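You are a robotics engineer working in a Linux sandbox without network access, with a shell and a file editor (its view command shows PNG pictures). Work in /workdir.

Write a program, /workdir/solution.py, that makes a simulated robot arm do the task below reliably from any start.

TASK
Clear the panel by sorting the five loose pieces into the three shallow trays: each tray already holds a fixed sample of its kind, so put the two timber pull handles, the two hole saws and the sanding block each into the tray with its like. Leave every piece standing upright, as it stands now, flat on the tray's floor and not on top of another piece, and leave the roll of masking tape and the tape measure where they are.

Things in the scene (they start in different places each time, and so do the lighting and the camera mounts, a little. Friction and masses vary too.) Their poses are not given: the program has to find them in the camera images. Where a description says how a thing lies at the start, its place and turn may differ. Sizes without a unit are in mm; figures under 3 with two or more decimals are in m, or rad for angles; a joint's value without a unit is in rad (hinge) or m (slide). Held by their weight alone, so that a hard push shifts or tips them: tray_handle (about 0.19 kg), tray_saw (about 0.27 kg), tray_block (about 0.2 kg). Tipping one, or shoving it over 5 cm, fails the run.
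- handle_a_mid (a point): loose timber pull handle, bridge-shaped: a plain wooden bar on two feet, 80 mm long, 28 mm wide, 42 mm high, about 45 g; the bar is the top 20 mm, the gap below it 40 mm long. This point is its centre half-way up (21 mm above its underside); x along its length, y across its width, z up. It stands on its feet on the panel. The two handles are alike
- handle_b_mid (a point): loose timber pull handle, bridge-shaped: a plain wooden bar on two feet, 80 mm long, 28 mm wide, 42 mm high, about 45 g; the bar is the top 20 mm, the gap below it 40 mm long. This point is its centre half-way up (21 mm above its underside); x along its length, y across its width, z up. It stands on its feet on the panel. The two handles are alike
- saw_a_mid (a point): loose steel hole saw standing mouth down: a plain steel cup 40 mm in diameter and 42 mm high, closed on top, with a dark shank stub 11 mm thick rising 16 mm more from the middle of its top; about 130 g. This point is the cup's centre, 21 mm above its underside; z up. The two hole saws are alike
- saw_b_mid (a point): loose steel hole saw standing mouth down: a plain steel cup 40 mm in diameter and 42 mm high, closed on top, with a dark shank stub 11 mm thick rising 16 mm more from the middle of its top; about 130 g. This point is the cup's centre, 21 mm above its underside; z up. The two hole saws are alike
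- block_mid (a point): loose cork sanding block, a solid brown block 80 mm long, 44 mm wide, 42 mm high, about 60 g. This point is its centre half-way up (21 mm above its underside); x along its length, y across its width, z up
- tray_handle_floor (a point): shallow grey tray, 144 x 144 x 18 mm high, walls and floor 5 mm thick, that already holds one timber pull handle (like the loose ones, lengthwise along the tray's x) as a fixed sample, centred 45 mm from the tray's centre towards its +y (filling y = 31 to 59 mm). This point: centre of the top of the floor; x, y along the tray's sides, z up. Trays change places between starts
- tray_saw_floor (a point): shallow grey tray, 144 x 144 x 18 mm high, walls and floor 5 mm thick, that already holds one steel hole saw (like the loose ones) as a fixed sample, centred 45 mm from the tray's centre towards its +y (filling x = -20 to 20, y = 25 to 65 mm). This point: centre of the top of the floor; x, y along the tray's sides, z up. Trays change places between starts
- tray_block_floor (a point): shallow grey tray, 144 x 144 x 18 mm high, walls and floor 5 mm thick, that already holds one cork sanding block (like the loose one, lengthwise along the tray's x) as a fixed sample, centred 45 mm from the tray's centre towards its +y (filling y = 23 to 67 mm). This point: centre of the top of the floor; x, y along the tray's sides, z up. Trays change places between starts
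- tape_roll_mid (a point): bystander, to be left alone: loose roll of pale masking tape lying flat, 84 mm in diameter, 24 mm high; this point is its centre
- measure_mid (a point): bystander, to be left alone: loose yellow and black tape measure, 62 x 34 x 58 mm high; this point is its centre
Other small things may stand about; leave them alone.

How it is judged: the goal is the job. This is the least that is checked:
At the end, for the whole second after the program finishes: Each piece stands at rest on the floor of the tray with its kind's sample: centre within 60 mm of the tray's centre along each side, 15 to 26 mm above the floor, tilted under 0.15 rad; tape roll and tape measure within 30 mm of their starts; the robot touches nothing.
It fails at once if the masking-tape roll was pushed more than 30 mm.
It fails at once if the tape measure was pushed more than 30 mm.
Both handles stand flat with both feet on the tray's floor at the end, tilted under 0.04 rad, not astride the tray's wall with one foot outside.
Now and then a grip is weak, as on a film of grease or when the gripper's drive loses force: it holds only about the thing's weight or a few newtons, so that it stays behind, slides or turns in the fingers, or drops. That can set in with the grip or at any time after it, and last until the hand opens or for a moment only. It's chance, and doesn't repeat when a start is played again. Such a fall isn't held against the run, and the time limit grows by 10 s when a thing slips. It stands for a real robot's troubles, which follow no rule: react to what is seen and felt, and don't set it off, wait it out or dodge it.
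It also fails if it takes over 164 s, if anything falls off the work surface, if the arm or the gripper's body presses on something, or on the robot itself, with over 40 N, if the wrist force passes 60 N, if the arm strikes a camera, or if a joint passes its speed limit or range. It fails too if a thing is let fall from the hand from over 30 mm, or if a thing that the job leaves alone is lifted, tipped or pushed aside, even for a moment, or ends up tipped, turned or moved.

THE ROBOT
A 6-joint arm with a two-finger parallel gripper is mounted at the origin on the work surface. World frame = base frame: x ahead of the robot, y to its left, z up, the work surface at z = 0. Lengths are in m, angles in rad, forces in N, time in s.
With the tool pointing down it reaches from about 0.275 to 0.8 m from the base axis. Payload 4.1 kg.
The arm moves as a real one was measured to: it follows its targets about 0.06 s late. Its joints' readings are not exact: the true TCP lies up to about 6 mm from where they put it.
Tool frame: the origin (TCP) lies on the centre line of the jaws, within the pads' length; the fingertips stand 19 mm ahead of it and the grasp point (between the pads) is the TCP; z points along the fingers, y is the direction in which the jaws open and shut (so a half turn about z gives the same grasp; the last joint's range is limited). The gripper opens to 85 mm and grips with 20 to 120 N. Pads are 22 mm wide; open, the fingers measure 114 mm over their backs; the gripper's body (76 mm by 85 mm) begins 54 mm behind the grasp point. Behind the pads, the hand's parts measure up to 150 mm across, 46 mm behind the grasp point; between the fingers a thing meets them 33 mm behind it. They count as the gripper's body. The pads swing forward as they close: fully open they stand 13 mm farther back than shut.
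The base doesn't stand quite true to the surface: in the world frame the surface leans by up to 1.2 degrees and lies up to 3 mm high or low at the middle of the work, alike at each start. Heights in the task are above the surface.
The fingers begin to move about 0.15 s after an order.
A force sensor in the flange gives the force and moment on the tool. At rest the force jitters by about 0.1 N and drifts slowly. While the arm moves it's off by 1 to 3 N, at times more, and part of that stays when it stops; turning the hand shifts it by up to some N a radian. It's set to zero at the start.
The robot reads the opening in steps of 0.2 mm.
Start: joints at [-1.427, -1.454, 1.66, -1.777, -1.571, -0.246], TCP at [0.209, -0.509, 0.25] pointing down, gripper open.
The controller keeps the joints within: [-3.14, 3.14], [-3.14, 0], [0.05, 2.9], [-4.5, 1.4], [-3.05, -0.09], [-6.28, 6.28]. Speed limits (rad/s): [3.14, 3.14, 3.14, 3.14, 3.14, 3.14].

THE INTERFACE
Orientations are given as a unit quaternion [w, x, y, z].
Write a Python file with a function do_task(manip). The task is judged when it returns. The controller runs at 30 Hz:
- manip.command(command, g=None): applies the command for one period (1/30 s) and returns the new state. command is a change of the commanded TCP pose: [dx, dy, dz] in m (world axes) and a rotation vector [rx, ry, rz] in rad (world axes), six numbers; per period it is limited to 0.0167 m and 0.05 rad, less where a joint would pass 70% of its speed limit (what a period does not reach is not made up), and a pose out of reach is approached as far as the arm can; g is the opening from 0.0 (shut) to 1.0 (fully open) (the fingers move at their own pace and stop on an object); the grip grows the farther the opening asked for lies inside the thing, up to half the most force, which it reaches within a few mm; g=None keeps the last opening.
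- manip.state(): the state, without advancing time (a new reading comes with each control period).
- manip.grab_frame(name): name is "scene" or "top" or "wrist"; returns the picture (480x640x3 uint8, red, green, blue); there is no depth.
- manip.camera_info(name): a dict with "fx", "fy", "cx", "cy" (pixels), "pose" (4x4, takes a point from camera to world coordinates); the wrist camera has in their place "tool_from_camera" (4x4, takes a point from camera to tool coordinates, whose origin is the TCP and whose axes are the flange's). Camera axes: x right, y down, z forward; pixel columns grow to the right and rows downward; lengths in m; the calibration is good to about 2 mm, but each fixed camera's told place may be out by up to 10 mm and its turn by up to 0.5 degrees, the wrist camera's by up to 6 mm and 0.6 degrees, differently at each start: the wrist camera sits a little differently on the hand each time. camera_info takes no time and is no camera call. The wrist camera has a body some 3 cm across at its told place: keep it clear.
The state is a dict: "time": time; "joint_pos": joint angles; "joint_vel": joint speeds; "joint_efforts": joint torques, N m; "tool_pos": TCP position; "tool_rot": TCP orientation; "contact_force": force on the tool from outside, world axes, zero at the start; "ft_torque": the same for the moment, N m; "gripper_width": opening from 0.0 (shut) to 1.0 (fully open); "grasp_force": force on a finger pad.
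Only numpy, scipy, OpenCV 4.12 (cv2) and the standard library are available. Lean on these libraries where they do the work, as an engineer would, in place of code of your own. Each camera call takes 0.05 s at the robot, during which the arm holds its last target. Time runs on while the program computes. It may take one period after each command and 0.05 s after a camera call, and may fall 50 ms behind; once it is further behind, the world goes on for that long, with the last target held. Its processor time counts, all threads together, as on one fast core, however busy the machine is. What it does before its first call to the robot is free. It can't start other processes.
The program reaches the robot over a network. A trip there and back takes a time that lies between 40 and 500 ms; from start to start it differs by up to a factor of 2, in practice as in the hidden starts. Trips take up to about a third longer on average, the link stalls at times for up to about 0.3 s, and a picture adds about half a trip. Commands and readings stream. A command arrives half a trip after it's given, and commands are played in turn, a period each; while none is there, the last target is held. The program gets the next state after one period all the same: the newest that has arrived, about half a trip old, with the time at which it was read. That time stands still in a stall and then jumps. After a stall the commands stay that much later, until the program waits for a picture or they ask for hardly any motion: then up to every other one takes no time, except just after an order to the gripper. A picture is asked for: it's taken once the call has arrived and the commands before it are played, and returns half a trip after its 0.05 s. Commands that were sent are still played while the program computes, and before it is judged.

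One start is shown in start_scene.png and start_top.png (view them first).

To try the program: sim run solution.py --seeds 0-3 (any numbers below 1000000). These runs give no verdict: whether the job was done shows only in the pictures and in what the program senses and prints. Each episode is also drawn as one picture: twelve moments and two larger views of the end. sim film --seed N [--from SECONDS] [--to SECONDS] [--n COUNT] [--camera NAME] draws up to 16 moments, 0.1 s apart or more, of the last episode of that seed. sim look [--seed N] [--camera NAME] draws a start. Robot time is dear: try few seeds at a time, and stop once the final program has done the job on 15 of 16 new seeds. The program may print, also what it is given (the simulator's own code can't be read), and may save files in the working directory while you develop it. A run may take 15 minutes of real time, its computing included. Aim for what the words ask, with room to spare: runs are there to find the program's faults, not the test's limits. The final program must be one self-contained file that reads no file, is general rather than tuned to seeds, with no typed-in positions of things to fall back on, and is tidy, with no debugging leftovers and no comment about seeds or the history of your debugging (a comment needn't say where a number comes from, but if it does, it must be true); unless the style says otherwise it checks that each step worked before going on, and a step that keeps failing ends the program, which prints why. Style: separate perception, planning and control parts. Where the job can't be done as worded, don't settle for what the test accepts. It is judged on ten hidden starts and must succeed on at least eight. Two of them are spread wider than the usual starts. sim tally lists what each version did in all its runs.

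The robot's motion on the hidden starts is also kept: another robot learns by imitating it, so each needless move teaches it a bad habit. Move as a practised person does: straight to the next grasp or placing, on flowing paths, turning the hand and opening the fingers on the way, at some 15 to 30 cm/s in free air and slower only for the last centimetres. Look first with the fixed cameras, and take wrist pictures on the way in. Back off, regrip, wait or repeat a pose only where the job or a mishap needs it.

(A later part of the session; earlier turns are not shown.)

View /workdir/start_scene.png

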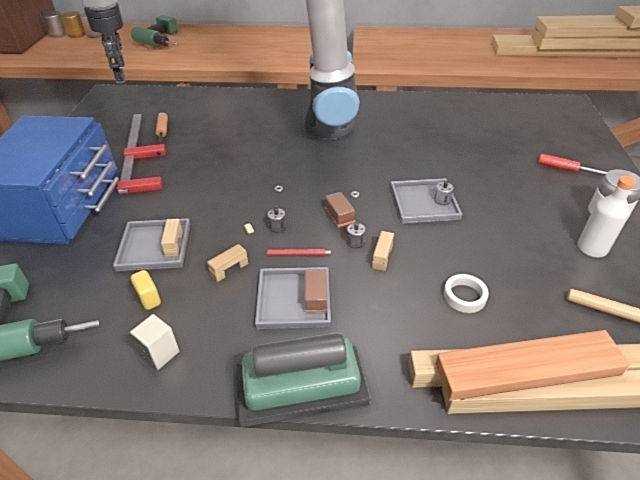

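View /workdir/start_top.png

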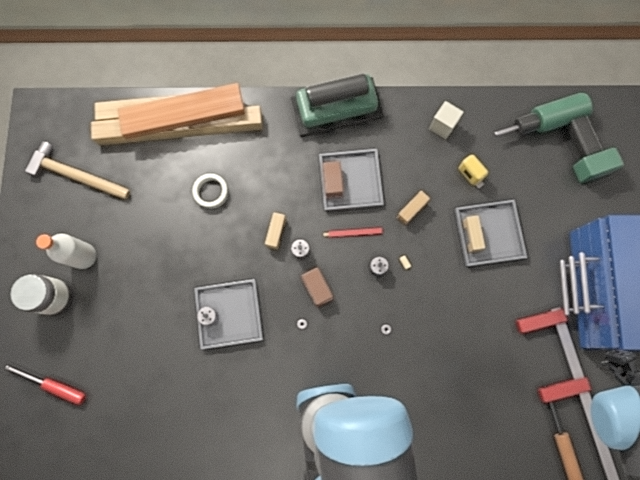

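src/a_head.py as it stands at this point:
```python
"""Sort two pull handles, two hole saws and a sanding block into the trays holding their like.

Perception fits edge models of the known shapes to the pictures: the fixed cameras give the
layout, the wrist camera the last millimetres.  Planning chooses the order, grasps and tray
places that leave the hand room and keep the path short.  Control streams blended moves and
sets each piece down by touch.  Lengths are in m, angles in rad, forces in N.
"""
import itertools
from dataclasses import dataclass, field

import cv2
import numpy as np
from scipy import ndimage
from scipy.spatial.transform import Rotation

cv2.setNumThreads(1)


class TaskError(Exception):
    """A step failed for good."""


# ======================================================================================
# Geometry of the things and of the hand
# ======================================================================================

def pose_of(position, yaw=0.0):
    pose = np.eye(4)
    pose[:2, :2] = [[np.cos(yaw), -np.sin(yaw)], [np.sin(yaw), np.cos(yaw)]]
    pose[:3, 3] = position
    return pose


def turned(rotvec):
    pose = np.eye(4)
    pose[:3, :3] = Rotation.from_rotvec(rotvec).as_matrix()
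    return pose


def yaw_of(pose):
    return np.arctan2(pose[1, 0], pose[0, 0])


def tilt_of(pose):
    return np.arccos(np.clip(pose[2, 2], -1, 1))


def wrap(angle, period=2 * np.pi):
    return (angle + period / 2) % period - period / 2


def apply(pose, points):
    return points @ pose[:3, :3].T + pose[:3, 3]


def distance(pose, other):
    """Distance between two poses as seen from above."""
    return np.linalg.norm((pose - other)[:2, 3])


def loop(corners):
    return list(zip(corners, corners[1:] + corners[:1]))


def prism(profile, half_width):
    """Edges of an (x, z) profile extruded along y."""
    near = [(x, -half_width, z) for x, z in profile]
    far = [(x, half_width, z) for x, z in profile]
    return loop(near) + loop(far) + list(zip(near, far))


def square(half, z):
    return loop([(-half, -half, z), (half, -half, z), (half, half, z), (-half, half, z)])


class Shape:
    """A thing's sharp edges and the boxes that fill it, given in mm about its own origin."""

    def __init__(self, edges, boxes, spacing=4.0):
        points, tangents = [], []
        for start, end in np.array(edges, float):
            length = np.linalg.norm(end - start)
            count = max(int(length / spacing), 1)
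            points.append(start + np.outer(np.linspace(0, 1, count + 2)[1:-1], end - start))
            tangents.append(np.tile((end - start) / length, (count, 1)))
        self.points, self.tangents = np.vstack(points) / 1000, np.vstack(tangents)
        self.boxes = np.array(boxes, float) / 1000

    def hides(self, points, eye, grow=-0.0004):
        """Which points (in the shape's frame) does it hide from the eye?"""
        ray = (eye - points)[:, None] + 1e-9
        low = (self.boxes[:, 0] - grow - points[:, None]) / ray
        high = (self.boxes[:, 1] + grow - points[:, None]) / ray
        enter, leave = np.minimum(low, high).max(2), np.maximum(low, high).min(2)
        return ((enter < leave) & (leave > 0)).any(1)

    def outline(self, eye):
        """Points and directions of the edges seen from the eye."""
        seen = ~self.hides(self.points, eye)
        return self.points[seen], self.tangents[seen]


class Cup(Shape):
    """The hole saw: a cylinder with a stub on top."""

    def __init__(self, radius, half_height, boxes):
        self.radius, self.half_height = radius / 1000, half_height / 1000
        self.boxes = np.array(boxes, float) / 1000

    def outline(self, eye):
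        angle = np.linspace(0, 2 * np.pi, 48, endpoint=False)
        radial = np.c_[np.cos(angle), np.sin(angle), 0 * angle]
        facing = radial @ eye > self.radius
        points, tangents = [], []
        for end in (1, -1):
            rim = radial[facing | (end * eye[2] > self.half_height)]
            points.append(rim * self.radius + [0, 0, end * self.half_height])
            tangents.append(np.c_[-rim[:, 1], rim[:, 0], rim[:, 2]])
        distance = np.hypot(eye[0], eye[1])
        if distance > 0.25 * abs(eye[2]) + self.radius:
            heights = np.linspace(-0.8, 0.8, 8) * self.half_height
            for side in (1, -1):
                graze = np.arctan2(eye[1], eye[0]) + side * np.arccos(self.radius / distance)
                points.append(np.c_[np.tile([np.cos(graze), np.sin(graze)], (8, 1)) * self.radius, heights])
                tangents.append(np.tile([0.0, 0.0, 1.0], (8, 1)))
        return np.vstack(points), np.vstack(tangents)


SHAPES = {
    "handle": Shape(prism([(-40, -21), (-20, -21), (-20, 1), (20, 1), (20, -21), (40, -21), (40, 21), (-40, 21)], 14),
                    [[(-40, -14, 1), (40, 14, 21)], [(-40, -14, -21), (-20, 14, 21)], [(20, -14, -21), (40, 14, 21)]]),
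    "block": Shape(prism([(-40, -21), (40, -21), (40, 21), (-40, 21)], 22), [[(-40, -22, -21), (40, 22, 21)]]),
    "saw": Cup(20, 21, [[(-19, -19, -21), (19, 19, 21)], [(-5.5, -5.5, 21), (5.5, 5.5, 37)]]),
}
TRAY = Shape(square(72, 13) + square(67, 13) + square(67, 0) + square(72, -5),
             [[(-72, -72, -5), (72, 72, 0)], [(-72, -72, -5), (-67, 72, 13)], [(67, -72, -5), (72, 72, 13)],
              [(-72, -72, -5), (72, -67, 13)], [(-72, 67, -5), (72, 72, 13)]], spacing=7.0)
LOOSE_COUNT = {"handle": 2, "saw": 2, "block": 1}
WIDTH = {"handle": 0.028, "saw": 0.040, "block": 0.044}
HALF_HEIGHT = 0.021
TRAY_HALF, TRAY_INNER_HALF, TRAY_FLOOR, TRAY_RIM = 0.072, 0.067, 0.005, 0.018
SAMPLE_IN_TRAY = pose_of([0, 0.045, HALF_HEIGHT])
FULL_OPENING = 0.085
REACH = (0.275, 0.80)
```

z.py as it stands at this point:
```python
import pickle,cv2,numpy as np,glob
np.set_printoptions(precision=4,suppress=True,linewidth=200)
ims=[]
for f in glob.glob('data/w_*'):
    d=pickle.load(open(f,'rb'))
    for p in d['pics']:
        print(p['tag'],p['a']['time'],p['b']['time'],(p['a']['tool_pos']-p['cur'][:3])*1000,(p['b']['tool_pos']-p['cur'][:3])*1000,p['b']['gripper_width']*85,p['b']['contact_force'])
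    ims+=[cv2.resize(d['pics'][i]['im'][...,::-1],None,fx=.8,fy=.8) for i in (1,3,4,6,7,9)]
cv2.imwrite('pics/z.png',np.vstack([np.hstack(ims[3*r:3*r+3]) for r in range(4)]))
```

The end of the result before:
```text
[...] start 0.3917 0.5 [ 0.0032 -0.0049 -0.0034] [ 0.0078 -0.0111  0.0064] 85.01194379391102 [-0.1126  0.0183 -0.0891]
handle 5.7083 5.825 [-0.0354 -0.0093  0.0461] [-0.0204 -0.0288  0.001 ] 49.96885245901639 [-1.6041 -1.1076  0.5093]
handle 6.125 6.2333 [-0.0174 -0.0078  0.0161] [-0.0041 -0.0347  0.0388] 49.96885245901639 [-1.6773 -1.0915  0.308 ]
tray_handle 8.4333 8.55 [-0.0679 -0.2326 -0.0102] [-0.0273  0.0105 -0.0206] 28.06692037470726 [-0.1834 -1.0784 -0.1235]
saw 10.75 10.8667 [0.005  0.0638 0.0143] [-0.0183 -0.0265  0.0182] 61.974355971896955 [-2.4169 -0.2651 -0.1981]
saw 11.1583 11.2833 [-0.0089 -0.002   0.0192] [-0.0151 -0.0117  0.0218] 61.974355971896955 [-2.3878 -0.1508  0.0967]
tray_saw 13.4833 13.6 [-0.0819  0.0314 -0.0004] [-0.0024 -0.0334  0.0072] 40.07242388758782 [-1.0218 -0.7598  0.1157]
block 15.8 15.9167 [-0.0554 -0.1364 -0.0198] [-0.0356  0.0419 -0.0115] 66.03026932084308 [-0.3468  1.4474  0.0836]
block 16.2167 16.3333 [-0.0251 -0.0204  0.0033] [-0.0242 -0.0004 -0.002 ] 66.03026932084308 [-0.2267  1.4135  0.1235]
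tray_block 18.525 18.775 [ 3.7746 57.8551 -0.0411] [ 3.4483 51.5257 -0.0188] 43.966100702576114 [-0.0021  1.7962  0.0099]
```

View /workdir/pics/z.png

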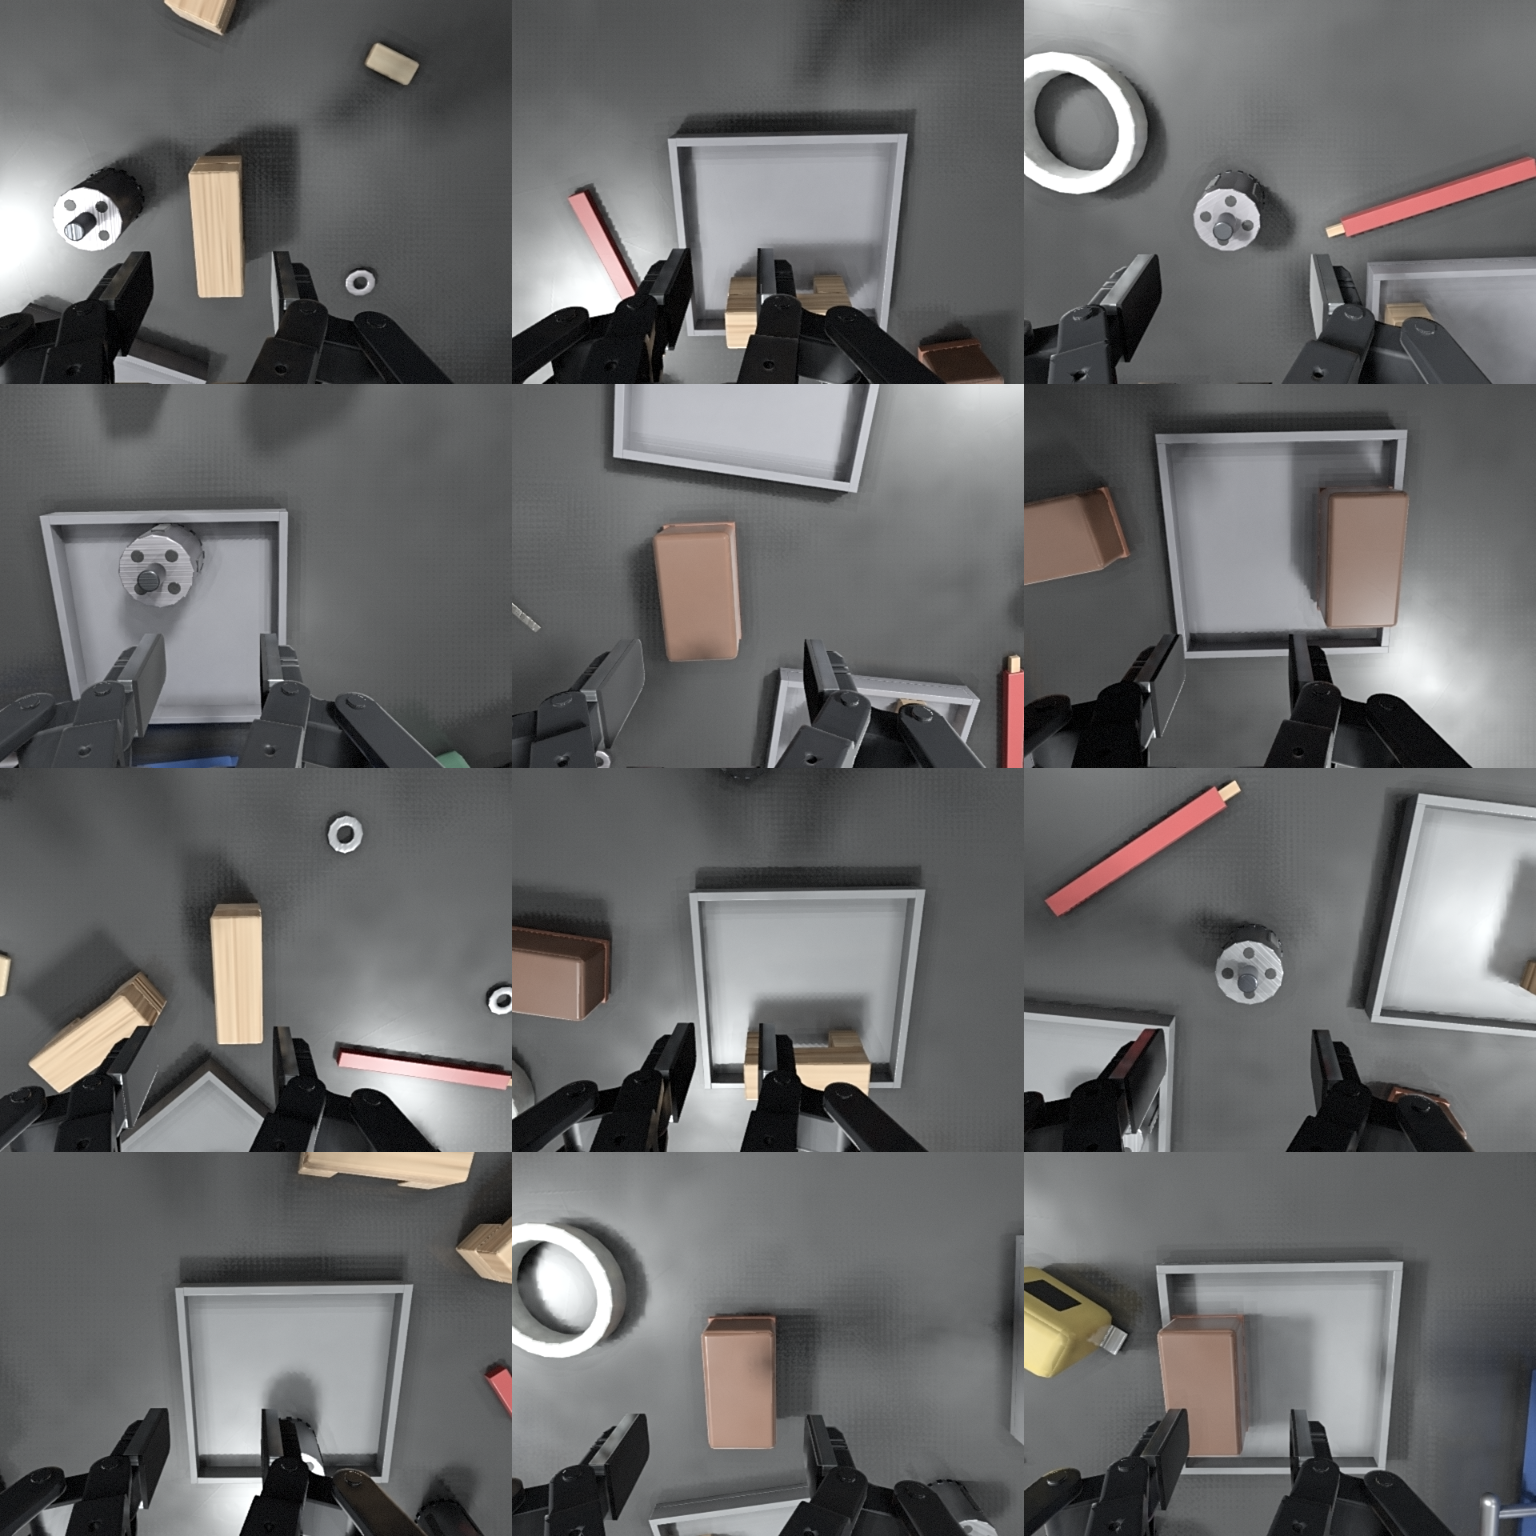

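```bash
cd /workdir; cat > src/d_wrist.py <<'E'

def open_pads():
    """The sharp edges of the two pads, fully open, in the tool frame."""
    edges, boxes = [], []
    for side in (1, -1):
        inner, outer = 42.5 * side, 49 * side
        edges += [((11, outer, -31), (11, outer, 2.5)), ((11, inner, 2.5), (11, outer, 2.5)),
                  ((11, inner, -31), (11, outer, -31)), ((9, inner, 6), (-9, inner, 6)),
                  ((-11, inner, 4), (-11, inner, -14))]
        boxes.append([(-11, min(inner, outer), -31), (11, max(inner, outer), 2.5)])
    return Shape(edges, boxes, spacing=1.2)


def fingers(opening):
    """What the fingers hide, in the hand frame."""
    gap, tip = 500 * opening, -1000 * tip_ahead(opening)
    boxes = [[(-11, gap, tip), (11, gap + 12, tip + 42)], [(-16, gap - 2, tip + 42), (16, gap + 50, tip + 70)]]
    mirrored = [[(x0, -y1, z0), (x1, -y0, z1)] for (x0, y0, z0), (x1, y1, z1) in boxes]
    return Solid(boxes + mirrored)


class WristCamera:
    """Measures things close up, in the robot's frame."""

    def __init__(self, info, image):
        """Correct the camera's told place from where a picture shows the open pads."""
        self.info = info
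        view, pads = View(image, info, info["tool_from_camera"], 1.0), open_pads()
        shifts = np.array(list(itertools.product(np.arange(-7, 8) / 1000, repeat=3)))
        error = view.search(pads, [np.eye(4)], shifts[np.linalg.norm(shifts, axis=1) < 0.0085])
        error = view.refine(pads, error, (0.004, 0.004, 0.004, 0.006, 0.006, 0.006), (4, 3, 2, 2))
        if view.score(pads, error) < 0.5:
            print("the pads are unclear in the wrist picture: using the camera's told place")
            error = np.eye(4)
        self.mount = TOOL_IN_HAND @ np.linalg.inv(error) @ info["tool_from_camera"]

    def view(self, image, hand, opening):
        view = View(image, self.info, hand @ self.mount, 1.2)
        view.occluders.append((fingers(opening), hand))
        return view


def locate(view, shape, guess, radius, turn=0.06):
    """A thing standing near the guess, and the score of the match."""
    yaws = [0] if isinstance(shape, Cup) else np.linspace(-turn, turn, 2 * round(turn / 0.06) + 1)
    pose = view.search(shape, spun(guess, yaws), shift_grid(radius, 0.002))
    layers = np.vstack([shift_grid(0.002, 0.001) + lift * (view.eye - pose[:3, 3]) / (view.eye[2] - pose[2, 3])
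                        for lift in np.arange(-0.012, 0.013, 0.003)])
    pose = view.search(shape, spun(pose, [-0.025, 0, 0.025]), layers)
    pose = view.refine(shape, pose, SLIDE_AND_LIFT, (4, 3, 2))
    return pose, view.score(shape, pose)


def locate_held(view, shape, hand, expected):
    """The pose of the piece in the hand, which may have slid or turned between the pads."""
    poses = [hand @ expected]
    jaw_plane = np.array(list(itertools.product(np.arange(-0.008, 0.0081, 0.001), [0], np.arange(-0.016, 0.0051, 0.001))))
    pose = view.search(shape, poses, jaw_plane @ hand[:3, :3].T)
    pose = view.refine(shape, pose, (0.002, 0.002, 0.002, 0.03, 0.03, 0.01), (4, 3, 2))
    return np.linalg.inv(hand) @ pose, view.score(shape, pose)


class Registration:
    """The slowly varying offset from the fixed cameras' map to the robot's frame."""

    def __init__(self):
        self.normal = np.diag(1 / np.array([0.015, 0.015, 0.015]) ** 2)
        self.sums = np.zeros((3, 3))

    @staticmethod
    def terms(pose):
        return np.array([1, pose[0, 3] - np.mean(REACH), pose[1, 3]])

    def add(self, mapped, measured):
        terms = self.terms(mapped) / 0.002
        self.normal += np.outer(terms, terms)
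        self.sums += np.outer(terms, (measured - mapped)[:3, 3] / 0.002)

    def offset(self, pose):
        return self.terms(pose) @ np.linalg.solve(self.normal, self.sums)

    def to_robot(self, pose):
        return pose_of(self.offset(pose)) @ pose

    def to_map(self, pose):
        return pose_of(-self.offset(pose)) @ pose

E
cat > src/e_plan.py <<'E'

# ======================================================================================
# Planning (in the fixed cameras' map; costs are in seconds)
# ======================================================================================

GRIP_HEIGHT = 0.017          # TCP above a piece's centre: the fingertips stay above the trays' rims
RELEASE_GAP = 0.006          # between each pad and the piece after letting go
TURN_COST = 0.5              # per rad of the hand
SLOTS = {                    # (x, y, yaw) in the tray, and a cost for the tight ones
    "handle": [(x, -0.018, np.pi / 2, 0.0) for x in (-0.030, 0.030)],
    "saw": [(x, -0.022, 0.0, 0.0) for x in (-0.033, 0.033)],
    "block": [(0.0, -0.026, 0.0, 0.0), (0.016, -0.023, 0.0, 0.5), (0.0, -0.022, np.pi / 2, 3.0)],
}


@dataclass
class Grasp:
    hand: np.ndarray         # the hand's pose in the map
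    opening: float
    cost: float


@dataclass
class Placing:
    slot: np.ndarray         # the piece's pose in the tray's frame
    hand: np.ndarray         # the hand's pose in the map
    cost: float


def finger_points(opening):
    across = opening / 2 + np.array([0, 0.007, 0.0145])
    return np.array(list(itertools.product([-0.011, 0, 0.011], np.r_[across, -across], [0])))


def body_points(opening):
    """The outline of the knuckles, the gripper's body and the wrist camera, from above."""
    across = opening / 2 + 0.04
    return np.array([(x, y, 0) for x in (-0.02, 0.02) for y in (-across, across)]
                    + [(-0.04, 0, 0), (0.095, 0, 0), (0.095, -0.035, 0)])


def room_from(thing, points):
    """Distance from points to a piece, seen from above; negative inside it."""
    local = apply(np.linalg.inv(pose_of(thing.pose[:3, 3], yaw_of(thing.pose))), points)[..., :2]
    if thing.kind == "saw":
        return np.linalg.norm(local, axis=-1) - WIDTH["saw"] / 2
    return box_distance(local, (0.040, WIDTH[thing.kind] / 2))


def box_distance(local, half_size):
    beyond = np.abs(local) - half_size
    return np.linalg.norm(np.maximum(beyond, 0), axis=-1) + np.minimum(beyond.max(-1), 0)


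def crowding(room):
    """The cost of passing this close to something."""
    return 0.3 * (np.maximum(0.015 - room, 0) / 0.005) ** 2


def turn_to(hand, yaw):
    """The shorter turn from the hand's present yaw that does not wind the wrist up."""
    bearing = np.arctan2(hand[1, 3], hand[0, 3])
    turn = wrap(yaw_of(hand) - yaw)
    return turn if abs(yaw + turn - bearing) < 1.6 * np.pi else turn - np.sign(turn) * 2 * np.pi


class Planner:
    def __init__(self, trays, loose, clutter):
        self.trays, self.loose, self.clutter = trays, loose, clutter
        self.placed = []
        self.samples = [Thing(kind, tray.pose @ SAMPLE_IN_TRAY) for kind, tray in trays.items()]

    def grasps(self, piece):
        """Candidate grasps, costed against all that stays, and their costs against each loose piece."""
        width, upright = WIDTH[piece.kind], pose_of(piece.pose[:3, 3], yaw_of(piece.pose))
        if piece.kind == "saw":
            ways = [(0.0, yaw) for yaw in np.radians(np.arange(0, 360, 15))]
        else:
            ways = list(itertools.product([0, -0.008, 0.008, -0.016, 0.016], [0, np.pi]))
        options = [Grasp(upright @ pose_of([shift, 0, GRIP_HEIGHT], yaw), width + 2 * gap, 50 * abs(shift) + cost)
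                   for shift, yaw in ways for gap, cost in ((0.010, 0.0), (0.006, 0.6))]
        tips = np.array([apply(option.hand, finger_points(option.opening)) for option in options])
        body = np.array([apply(option.hand, body_points(option.opening)) for option in options])
        to_clutter = self.clutter.room(tips).min(1)
        to_trays = np.min([np.abs(box_distance(apply(np.linalg.inv(tray.pose), tips)[..., :2], TRAY_HALF - 0.0025))
                           for tray in self.trays.values()], axis=(0, 2))
        costs = 2 * crowding(to_clutter) + 0.2 * crowding(to_trays) + crowding(self.clutter.room(body, bulky=True).min(1))
        costs += sum(crowding(room_from(other, tips).min(1)) for other in self.samples + self.placed)
        for option, cost, room in zip(options, costs, np.minimum(to_clutter, to_trays)):
            option.cost += cost
            if room < 0.008:
                option.hand[2, 3] += 0.005
        return options, {other: crowding(room_from(other, tips).min(1)) for other in self.loose if other is not piece}

    def next_grasp(self, position, yaw):
        """The first piece of the cheapest order for those left, and its grasp."""
        grasps = {piece: self.grasps(piece) for piece in self.loose}

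        def costs(piece, others):
            options, against = grasps[piece]
            return sum((against[other] for other in others), np.array([option.cost for option in options]))

        def order_cost(order):
            stops = [position] + [self.trays[piece.kind].pose[:2, 3] for piece in order]
            return sum(np.linalg.norm(piece.pose[:2, 3] - stop) / TRAVEL_SPEED + costs(piece, order[i + 1:]).min()
                       for i, (piece, stop) in enumerate(zip(order, stops)))

        piece, *others = min(itertools.permutations(self.loose), key=order_cost)
        options = grasps[piece][0]
        turns = np.array([abs(turn_to(option.hand, yaw)) for option in options])
        return piece, options[np.argmin(costs(piece, others) + TURN_COST * turns)]

    def placing(self, piece, held, position, yaw):
        """The best free place in the piece's tray, given the piece's pose in the hand."""
        tray, opening = self.trays[piece.kind], WIDTH[piece.kind] + 2 * RELEASE_GAP
        inside = [other for other in self.samples + self.placed if in_tray(other.pose, tray.pose)]
        spins = np.radians(np.arange(0, 360, 15 if piece.kind == "saw" else 180))
        options = []
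        for (x, y, slot_yaw, cost), spin in itertools.product(SLOTS[piece.kind], spins):
            slot = pose_of([x, y, HALF_HEIGHT], slot_yaw + spin)
            if any(distance(tray.pose @ slot, other.pose) < 0.035 for other in inside):
                continue
            hand = tray.pose @ slot @ np.linalg.inv(held)
            tips = apply(hand, finger_points(opening))
            cost += sum(crowding(room_from(other, tips).min()) for other in inside)
            cost += 2 * crowding(self.clutter.room(tips).min())
            cost += 2 * crowding(self.clutter.room(apply(hand, body_points(opening)), bulky=True).min())
            cost += TURN_COST * abs(turn_to(hand, yaw)) + np.linalg.norm(hand[:2, 3] - position) / TRAVEL_SPEED
            options.append(Placing(slot, hand, cost))
        if not options:
            raise TaskError(f"no free place is left in the {piece.kind} tray")
        return min(options, key=lambda option: option.cost)

E
cat > src/f_ctrl.py <<'E'

# ======================================================================================
# Control
# ======================================================================================

PERIOD = 1 / 30
ACCELERATION, TURN_SPEED, TURN_ACCELERATION = 1.2, 1.15, 5.0
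LOOK_HEIGHT = 0.075          # above a grasp or a placing; a held piece then clears everything
ARCH = 0.018                 # extra height on the way between two such points
CREEP_SPEED, CREEP_GAP = 0.012, 0.003
TOUCH_FORCE, BUMP_FORCE = 3.0, 12.0
SQUEEZE = 0.010              # the opening asked for lies this far inside the piece


class Leg:
    """A smooth change of (x, y, z, yaw, pitch).  Legs that overlap in time blend into one path."""

    def __init__(self, change, start=0.0, least=0.0, speed=TRAVEL_SPEED):
        self.change, self.start = np.array(change, float), start
        self.duration, self.ramp = max(least, PERIOD), np.pi * speed / (2 * ACCELERATION)
        for size, top, acceleration in ((np.linalg.norm(self.change[:3]), speed, ACCELERATION),
                                        (np.linalg.norm(self.change[3:]), TURN_SPEED, TURN_ACCELERATION)):
            cruising = size / top + self.ramp if size > top * self.ramp else 0.0
            self.duration = max(self.duration, cruising, min(np.sqrt(2 * np.pi * size / acceleration), 2 * self.ramp))
        self.ramp = self.duration / 2 if least else min(self.ramp, self.duration / 2)

    @property
    def end(self):
        return self.start + self.duration

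    def at(self, time):
        def covered(t):
            speeding = np.clip(t, 0, self.ramp)
            return (speeding - self.ramp / np.pi * np.sin(np.pi * speeding / self.ramp)) / 2 + max(t - self.ramp, 0)

        cruise = self.duration - self.ramp
        return self.change * (covered(time - self.start) - covered(time - self.start - cruise)) / cruise


def vertical(rise):
    return [0, 0, rise, 0, 0]


class Arm:
    """Streams targets for the hand: the tool's frame with z up when the fingers point down."""

    def __init__(self, manip):
        self.manip, self.state = manip, manip.state()
        self.target = np.r_[self.hand[:3, 3], yaw_of(self.hand), 0.0]
        self.order = None

    @property
    def hand(self):
        tool = pose_of(self.state["tool_pos"])
        tool[:3, :3] = Rotation.from_quat(self.state["tool_rot"], scalar_first=True).as_matrix()
        return tool @ TOOL_IN_HAND

    @property
    def opening(self):
        return self.state["gripper_width"] * FULL_OPENING

    @property
    def force(self):
        return np.array(self.state["contact_force"])

    def coordinates(self, hand):
        pitch = np.arctan2(-hand[2, 0], hand[2, 2])
        level = hand @ turned([0, -pitch, 0])
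        return np.r_[hand[:3, 3], self.target[3] + turn_to(level, self.target[3]), pitch]

    def set_opening(self, opening):
        self.order = float(np.clip(opening / FULL_OPENING, 0, 1))

    def step(self, target):
        before, after = (Rotation.from_euler("ZY", q[3:]) for q in (self.target, target))
        self.state = self.manip.command(np.r_[target[:3] - self.target[:3], (after * before.inv()).as_rotvec()], self.order)
        self.target = np.array(target)

    def follow(self, legs, stop=None):
        """Play the legs; returns False if stop(time) ended them early."""
        origin = self.target.copy()
        for tick in range(1, int(np.ceil(max(leg.end for leg in legs) / PERIOD)) + 1):
            self.step(origin + sum(leg.at(tick * PERIOD) for leg in legs))
            if stop and stop(tick * PERIOD):
                return False
        return True

    def wait(self, done, limit):
        for _ in range(round(limit / PERIOD)):
            if done():
                return True
            self.step(self.target)
        return done()

    def picture(self, name):
        image = self.manip.grab_frame(name)
        self.state = self.manip.state()
        return image

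    def travel(self, hand, stop=None):
        """Rise clear, cross over in a low arch, turning on the way, and end at the given pose."""
        change = self.coordinates(hand) - self.target
        span = np.linalg.norm(change[:2])
        lift = max(change[2] + min(ARCH, 0.15 * span), 0)
        rise = Leg(vertical(lift))
        across = Leg(change * [1, 1, 0, 1, 1], start=0.5 * rise.duration if lift > 0.035 else 0.0)
        sink = Leg(vertical(change[2] - lift), least=min(0.55 * across.duration, 1.0))
        sink.start = max(across.end - sink.duration, 0.8 * rise.end)
        return self.follow([rise, across, sink], stop)

    def descent(self, hand):
        """Legs down to the pose, lining up with it in the upper half of the way."""
        change = self.coordinates(hand) - self.target
        align = Leg(change * [1, 1, 0, 1, 1], least=0.35)
        sink = Leg(vertical(change[2]), least=0.75)
        sink.start = max(align.duration - 0.55 * sink.duration, 0)
        return [align, sink]

    def grasp(self, hand, width):
        """Go down round a piece and close on it; returns whether it is held."""
        legs, free = self.descent(hand), self.force

        def watch(time):
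            if time > legs[-1].end - 0.15:
                self.set_opening(width - SQUEEZE)
            return np.linalg.norm(self.force - free) > BUMP_FORCE

        if not self.follow(legs, watch):
            return False
        self.wait(lambda: self.state["grasp_force"] > 15 or self.opening < width - 0.006, 1.2)
        return abs(self.opening - width) < 0.004

    def set_down(self, hand):
        """Lower a held piece until it touches; returns how far above the pose that was, or None."""
        legs, free = self.descent(pose_of([0, 0, CREEP_GAP]) @ hand), self.force[2]
        creep = Leg(vertical(-CREEP_GAP - 0.006), start=legs[-1].end - 0.08, speed=CREEP_SPEED)
        if self.follow(legs + [creep], lambda time: self.force[2] - free > TOUCH_FORCE):
            return None
        height = self.hand[2, 3]
        self.step(np.r_[self.target[:2], height, self.target[3:]])
        return height - hand[2, 3]

    def release(self, opening):
        self.set_opening(opening)
        return self.wait(lambda: self.opening > opening - 0.004, 1.5)

E
cat > src/g_job.py <<'E'

class Job:
    def __init__(self, manip):
        self.arm = Arm(manip)
        self.infos = {name: manip.camera_info(name) for name in ("top", "scene", "wrist")}
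        cameras = self.fixed_cameras()
        self.wrist = WristCamera(self.infos["wrist"], self.arm.picture("wrist"))
        trays, loose = survey(cameras)
        known = [(SHAPES[piece.kind], piece.pose) for piece in loose]
        for kind, tray in trays.items():
            known += [(TRAY, tray.pose), (SHAPES[kind], tray.pose @ SAMPLE_IN_TRAY)]
        self.planner = Planner(trays, loose, Clutter(cameras.top, known))
        self.frames = Registration()

    def fixed_cameras(self):
        return FixedCameras(*(View(self.arm.picture(name), self.infos[name], self.infos[name]["pose"], 0.7)
                              for name in ("top", "scene")))

    def look(self):
        return self.wrist.view(self.arm.picture("wrist"), self.arm.hand, self.arm.opening)

    def run(self):
        arm, planner = self.arm, self.planner
        while planner.loose:
            piece, grasp = planner.next_grasp(arm.target[:2], arm.target[3])
            shape, width = SHAPES[piece.kind], WIDTH[piece.kind]
            arm.set_opening(grasp.opening)
            arm.travel(pose_of([0, 0, LOOK_HEIGHT]) @ self.frames.to_robot(grasp.hand))
            view = self.look()
            guess = self.frames.to_robot(piece.pose)
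            seen, score = locate(view, shape, guess, 0.03)
            DBG('pick', view, [(shape, seen)], piece.kind, score, (seen-guess)[:3,3]*1000, seen[:3,3]*1000, grasp.cost)
            if piece.kind == 'saw': seen = pose_of(seen[:3,3], yaw_of(piece.pose))
            self.frames.add(piece.pose, seen)
            held = np.linalg.inv(grasp.hand) @ piece.pose
            ok = arm.grasp(seen @ np.linalg.inv(held), width)
            print('  grasp', ok, arm.opening, arm.state['grasp_force'])
            planner.loose.remove(piece)
            placing = planner.placing(piece, held, arm.target[:2], arm.target[3])
            tray = planner.trays[piece.kind]
            arm.travel(pose_of([0, 0, LOOK_HEIGHT - TRAY_FLOOR]) @ self.frames.to_robot(placing.hand))
            if arm.opening < width - 0.004: print('LOST'); self.look(); return
            view = self.look()
            now, hs = locate_held(view, shape, arm.hand, held)
            view.occluders += [(shape, arm.hand @ now)] + [(SHAPES[o.kind], self.frames.to_robot(o.pose)) for o in planner.samples + planner.placed if o.kind == piece.kind]
            guess = self.frames.to_robot(tray.pose)
            frame, score = locate(view, TRAY, guess, 0.03)
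            view.occluders = view.occluders[:1]
            DBG('place', view, [(shape, arm.hand @ now), (TRAY, frame)], piece.kind, hs, (now-held)[:3,3]*1000, Rotation.from_matrix((now@np.linalg.inv(held))[:3,:3]).as_rotvec(), score, (frame-guess)[:3,3]*1000, frame[:3,3]*1000, placing.cost)
            self.frames.add(tray.pose, frame)
            touch = arm.set_down(frame @ placing.slot @ np.linalg.inv(pose_of(now[:3,3], yaw_of(held))))
            arm.release(width + 2 * RELEASE_GAP)
            view = self.look()
            seen, score = locate(view, shape, frame @ placing.slot, 0.006)
            DBG('after', view, [(shape, seen), (TRAY, frame)], touch and touch*1000, score, (np.linalg.inv(frame) @ seen - placing.slot)[:3,3]*1000)
            piece.pose = tray.pose @ placing.slot
            planner.placed.append(piece)
        arm.follow([Leg(vertical(0.1))])


def do_task(manip):
    try:
        Job(manip).run()
    except TaskError as error:
        print(f"stopped: {error}")
E
python3 - <<'E'
p='/workdir/src/a_head.py';s=open(p).read()
s=s.replace('''class Shape:
    """A thing's sharp edges and the boxes that fill it, given in mm about its own origin."""

    def __init__(self, edges, boxes, spacing=4.0):
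        points, tangents = [], []
''','''class Solid:
    """The boxes that fill a thing, given in mm about its own origin."""

    def __init__(self, boxes):
        self.boxes = np.array(boxes, float) / 1000

@@HIDES
class Shape(Solid):
    """A solid with straight sharp edges, also given in mm."""

    def __init__(self, edges, boxes, spacing=4.0):
        super().__init__(boxes)
        points, tangents = [], []
''')
a=s.index("    def hides");b=s.index("    def outline")
h=s[a:b]; s=s[:a]+s[b:]; s=s.replace("@@HIDES",h)
s=s.replace("np.vstack(tangents)\n        self.boxes = np.array(boxes, float) / 1000\n","np.vstack(tangents)\n")
s=s.replace("class Cup(Shape)","class Cup(Solid)").replace("""half_height / 1000
        self.boxes = np.array(boxes, float) / 1000
""","half_height / 1000\n").replace("half_height, boxes):\n","half_height, boxes):\n        super().__init__(boxes)\n")
s=s.replace("REACH = (0.275, 0.80)\n","""REACH = (0.275, 0.80)
TRAVEL_SPEED = 0.28
TOOL_IN_HAND = np.diag([1.0, -1.0, -1.0, 1.0])


def tip_ahead(opening):
    \"\"\"How far the fingertips stand ahead of the TCP; they swing back as they open.\"\"\"
    return 0.019 - 0.013 * (opening / FULL_OPENING) ** 2.5
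""")
open(p,'w').write(s)
E
cat > src/z_dev.py <<'E'

import pickle, time as _t
np.set_printoptions(precision=2, suppress=True, linewidth=200)
_R = dict(log=[], pics=[], dbg=[])
def DBG(tag, view, fits, *a):
    print('%5.1f' % _R['m'].state()['time'], tag, *[round(float(x), 2) if isinstance(x, (float, np.floating)) else x for x in a])
    _R['dbg'].append((tag, len(_R['pics']) - 1, view.pose, [view.outline(s, p)[1] for s, p in fits], [p for s, p in fits]))
class _Rec:
    def __init__(s, m): s.m = m
    def state(s): return s.m.state()
    def camera_info(s, n): return s.m.camera_info(n)
    def command(s, c, g=None):
        st = s.m.command(c, g); _R['log'].append((np.array(c), g, st)); return st
    def grab_frame(s, n):
        im = s.m.grab_frame(n); _R['pics'].append((n, im, s.m.state())); return im
_do = do_task
def do_task(m):
    _R['m'] = m
    try: _do(_Rec(m))
    finally:
        _R['info'] = {n: m.camera_info(n) for n in ('top', 'scene', 'wrist')}; del _R['m']
        name = '/workdir/data/r_%d.pkl' % (int(_R['info']['top']['pose'][0, 3] * 1e8) % 1000000)
        pickle.dump(_R, open(name, 'wb')); print('REC', name)
E
cat > dev.sh <<'E'
cd /workdir; cat src/[a-z]_*.py > dev.py; sim run dev.py --seeds $1 > last.txt; cat last.txt
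awk '/^seed [0-9]+:/{s=$2; sub(":","",s)} /REC/{print "mv " $2 " data/run" s ".pkl"}' last.txt | sh
E
cat > show.py <<'E'
import pickle,cv2,numpy as np,sys
R=pickle.load(open(f'data/run{sys.argv[1]}.pkl','rb'))
ims=[]
sel=R['dbg'][slice(*map(int,sys.argv[2:4]))] if len(sys.argv)>2 else R['dbg']
for tag,k,_,fits,_ in sel:
    im=R['pics'][k][1][...,::-1].copy()
    for f,c in zip(fits,[(0,0,255),(0,255,0),(255,0,0)]):
        for q in f: cv2.circle(im,(int(q[0]*16),int(q[1]*16)),20,c,-1,cv2.LINE_AA,4)
    cv2.putText(im,'%s %.1f'%(tag,R['pics'][k][2]['time']),(90,90),0,1,(0,255,255),2)
    ims.append(im[60:,60:580])
while len(ims)%3: ims.append(ims[0]*0)
cv2.imwrite('pics/z.png',np.vstack([np.hstack(ims[3*r:3*r+3]) for r in range(len(ims)//3)]))
E
sh dev.sh 1; python3 show.py 1
```

View /workdir/pics/z.png

```text
seed 1: ran (34.93 s, 0.23 s of it while the program computed)
  peaks (forces smoothed over 0.04 s; joint_speed as a share of its limit): {'wrist_N': 23.91, 'joint_speed': 0.4}
  printed:
      3.2 pick handle 0.89 [  9.95 -10.41  -5.51] [543.99 -49.06  15.49] 0.0
      grasp True 0.026931264637002347 60.204132199287415
      5.7 place handle 0.92 [ 1.01 -0.07  2.6 ] [ 0.02  0.   -0.  ] 0.83 [-0.87  0.81  3.62] [691.4  -49.91   3.21] 0.8
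      7.3 after -0.78 0.77 [ 1.26  1.06 -4.84]
      9.4 pick handle 0.98 [-0.3  -2.33 -1.49] [529.73  37.65  15.08] 0.0
      grasp True 0.026931264637002347 60.29946684837341
     12.6 place handle 0.92 [0.04 0.09 1.37] [0.01 0.01 0.  ] 0.76 [-0.07 -0.31  1.78] [691.57 -50.76   3.69] 1.61
     14.2 after -1.64 0.75 [ 1.24  1.3  -5.89]
     16.3 pick block 0.81 [-2.4   1.2  -5.47] [649.99 103.52  11.95] 0.0
      grasp True 0.0428304449648712 60.25351166725159
     19.1 place block 0.85 [-1.62 -0.16 -5.29] [-0.01  0.01 -0.  ] 0.87 [-9.67  0.08 -2.65] [407.47 237.34  -9.  ] 1.83
     20.7 after -1.13 0.71 [-0.26  0.84 -2.85]
     22.0 pick saw 0.72 [-0.63  1.44 -0.44] [450.13  85.56  11.51] 0.0
      grasp True 0.038612295081967216 50.702510476112366
     25.8 place saw 0.61 [2.34 0.3  4.35] [-0.01 -0.02 -0.  ] 0.87 [-8.65 -1.7   0.27] [ 491.86 -407.25    8.48] 1.81
     27.3 after -0.44 0.69 [-2.01  0.64 -2.78]
     28.8 pick saw 0.77 [-1.86 -0.36 -3.68] [ 507.15 -256.78   17.26] 0.0
      grasp True 0.038612295081967216 49.40733075141907
     31.3 place saw 0.67 [2.15 0.07 3.62] [-0.01 -0.02  0.  ] 0.84 [-0.85 -1.06  1.68] [ 491.95 -408.13    8.64] 0.59
     32.8 after -0.54 0.72 [-2.19  0.99 -2.81]
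    REC /workdir/data/r_186739.pkl
seed 1 drawn, picture: /workdir/pics/film_36_1.png
1 run
```

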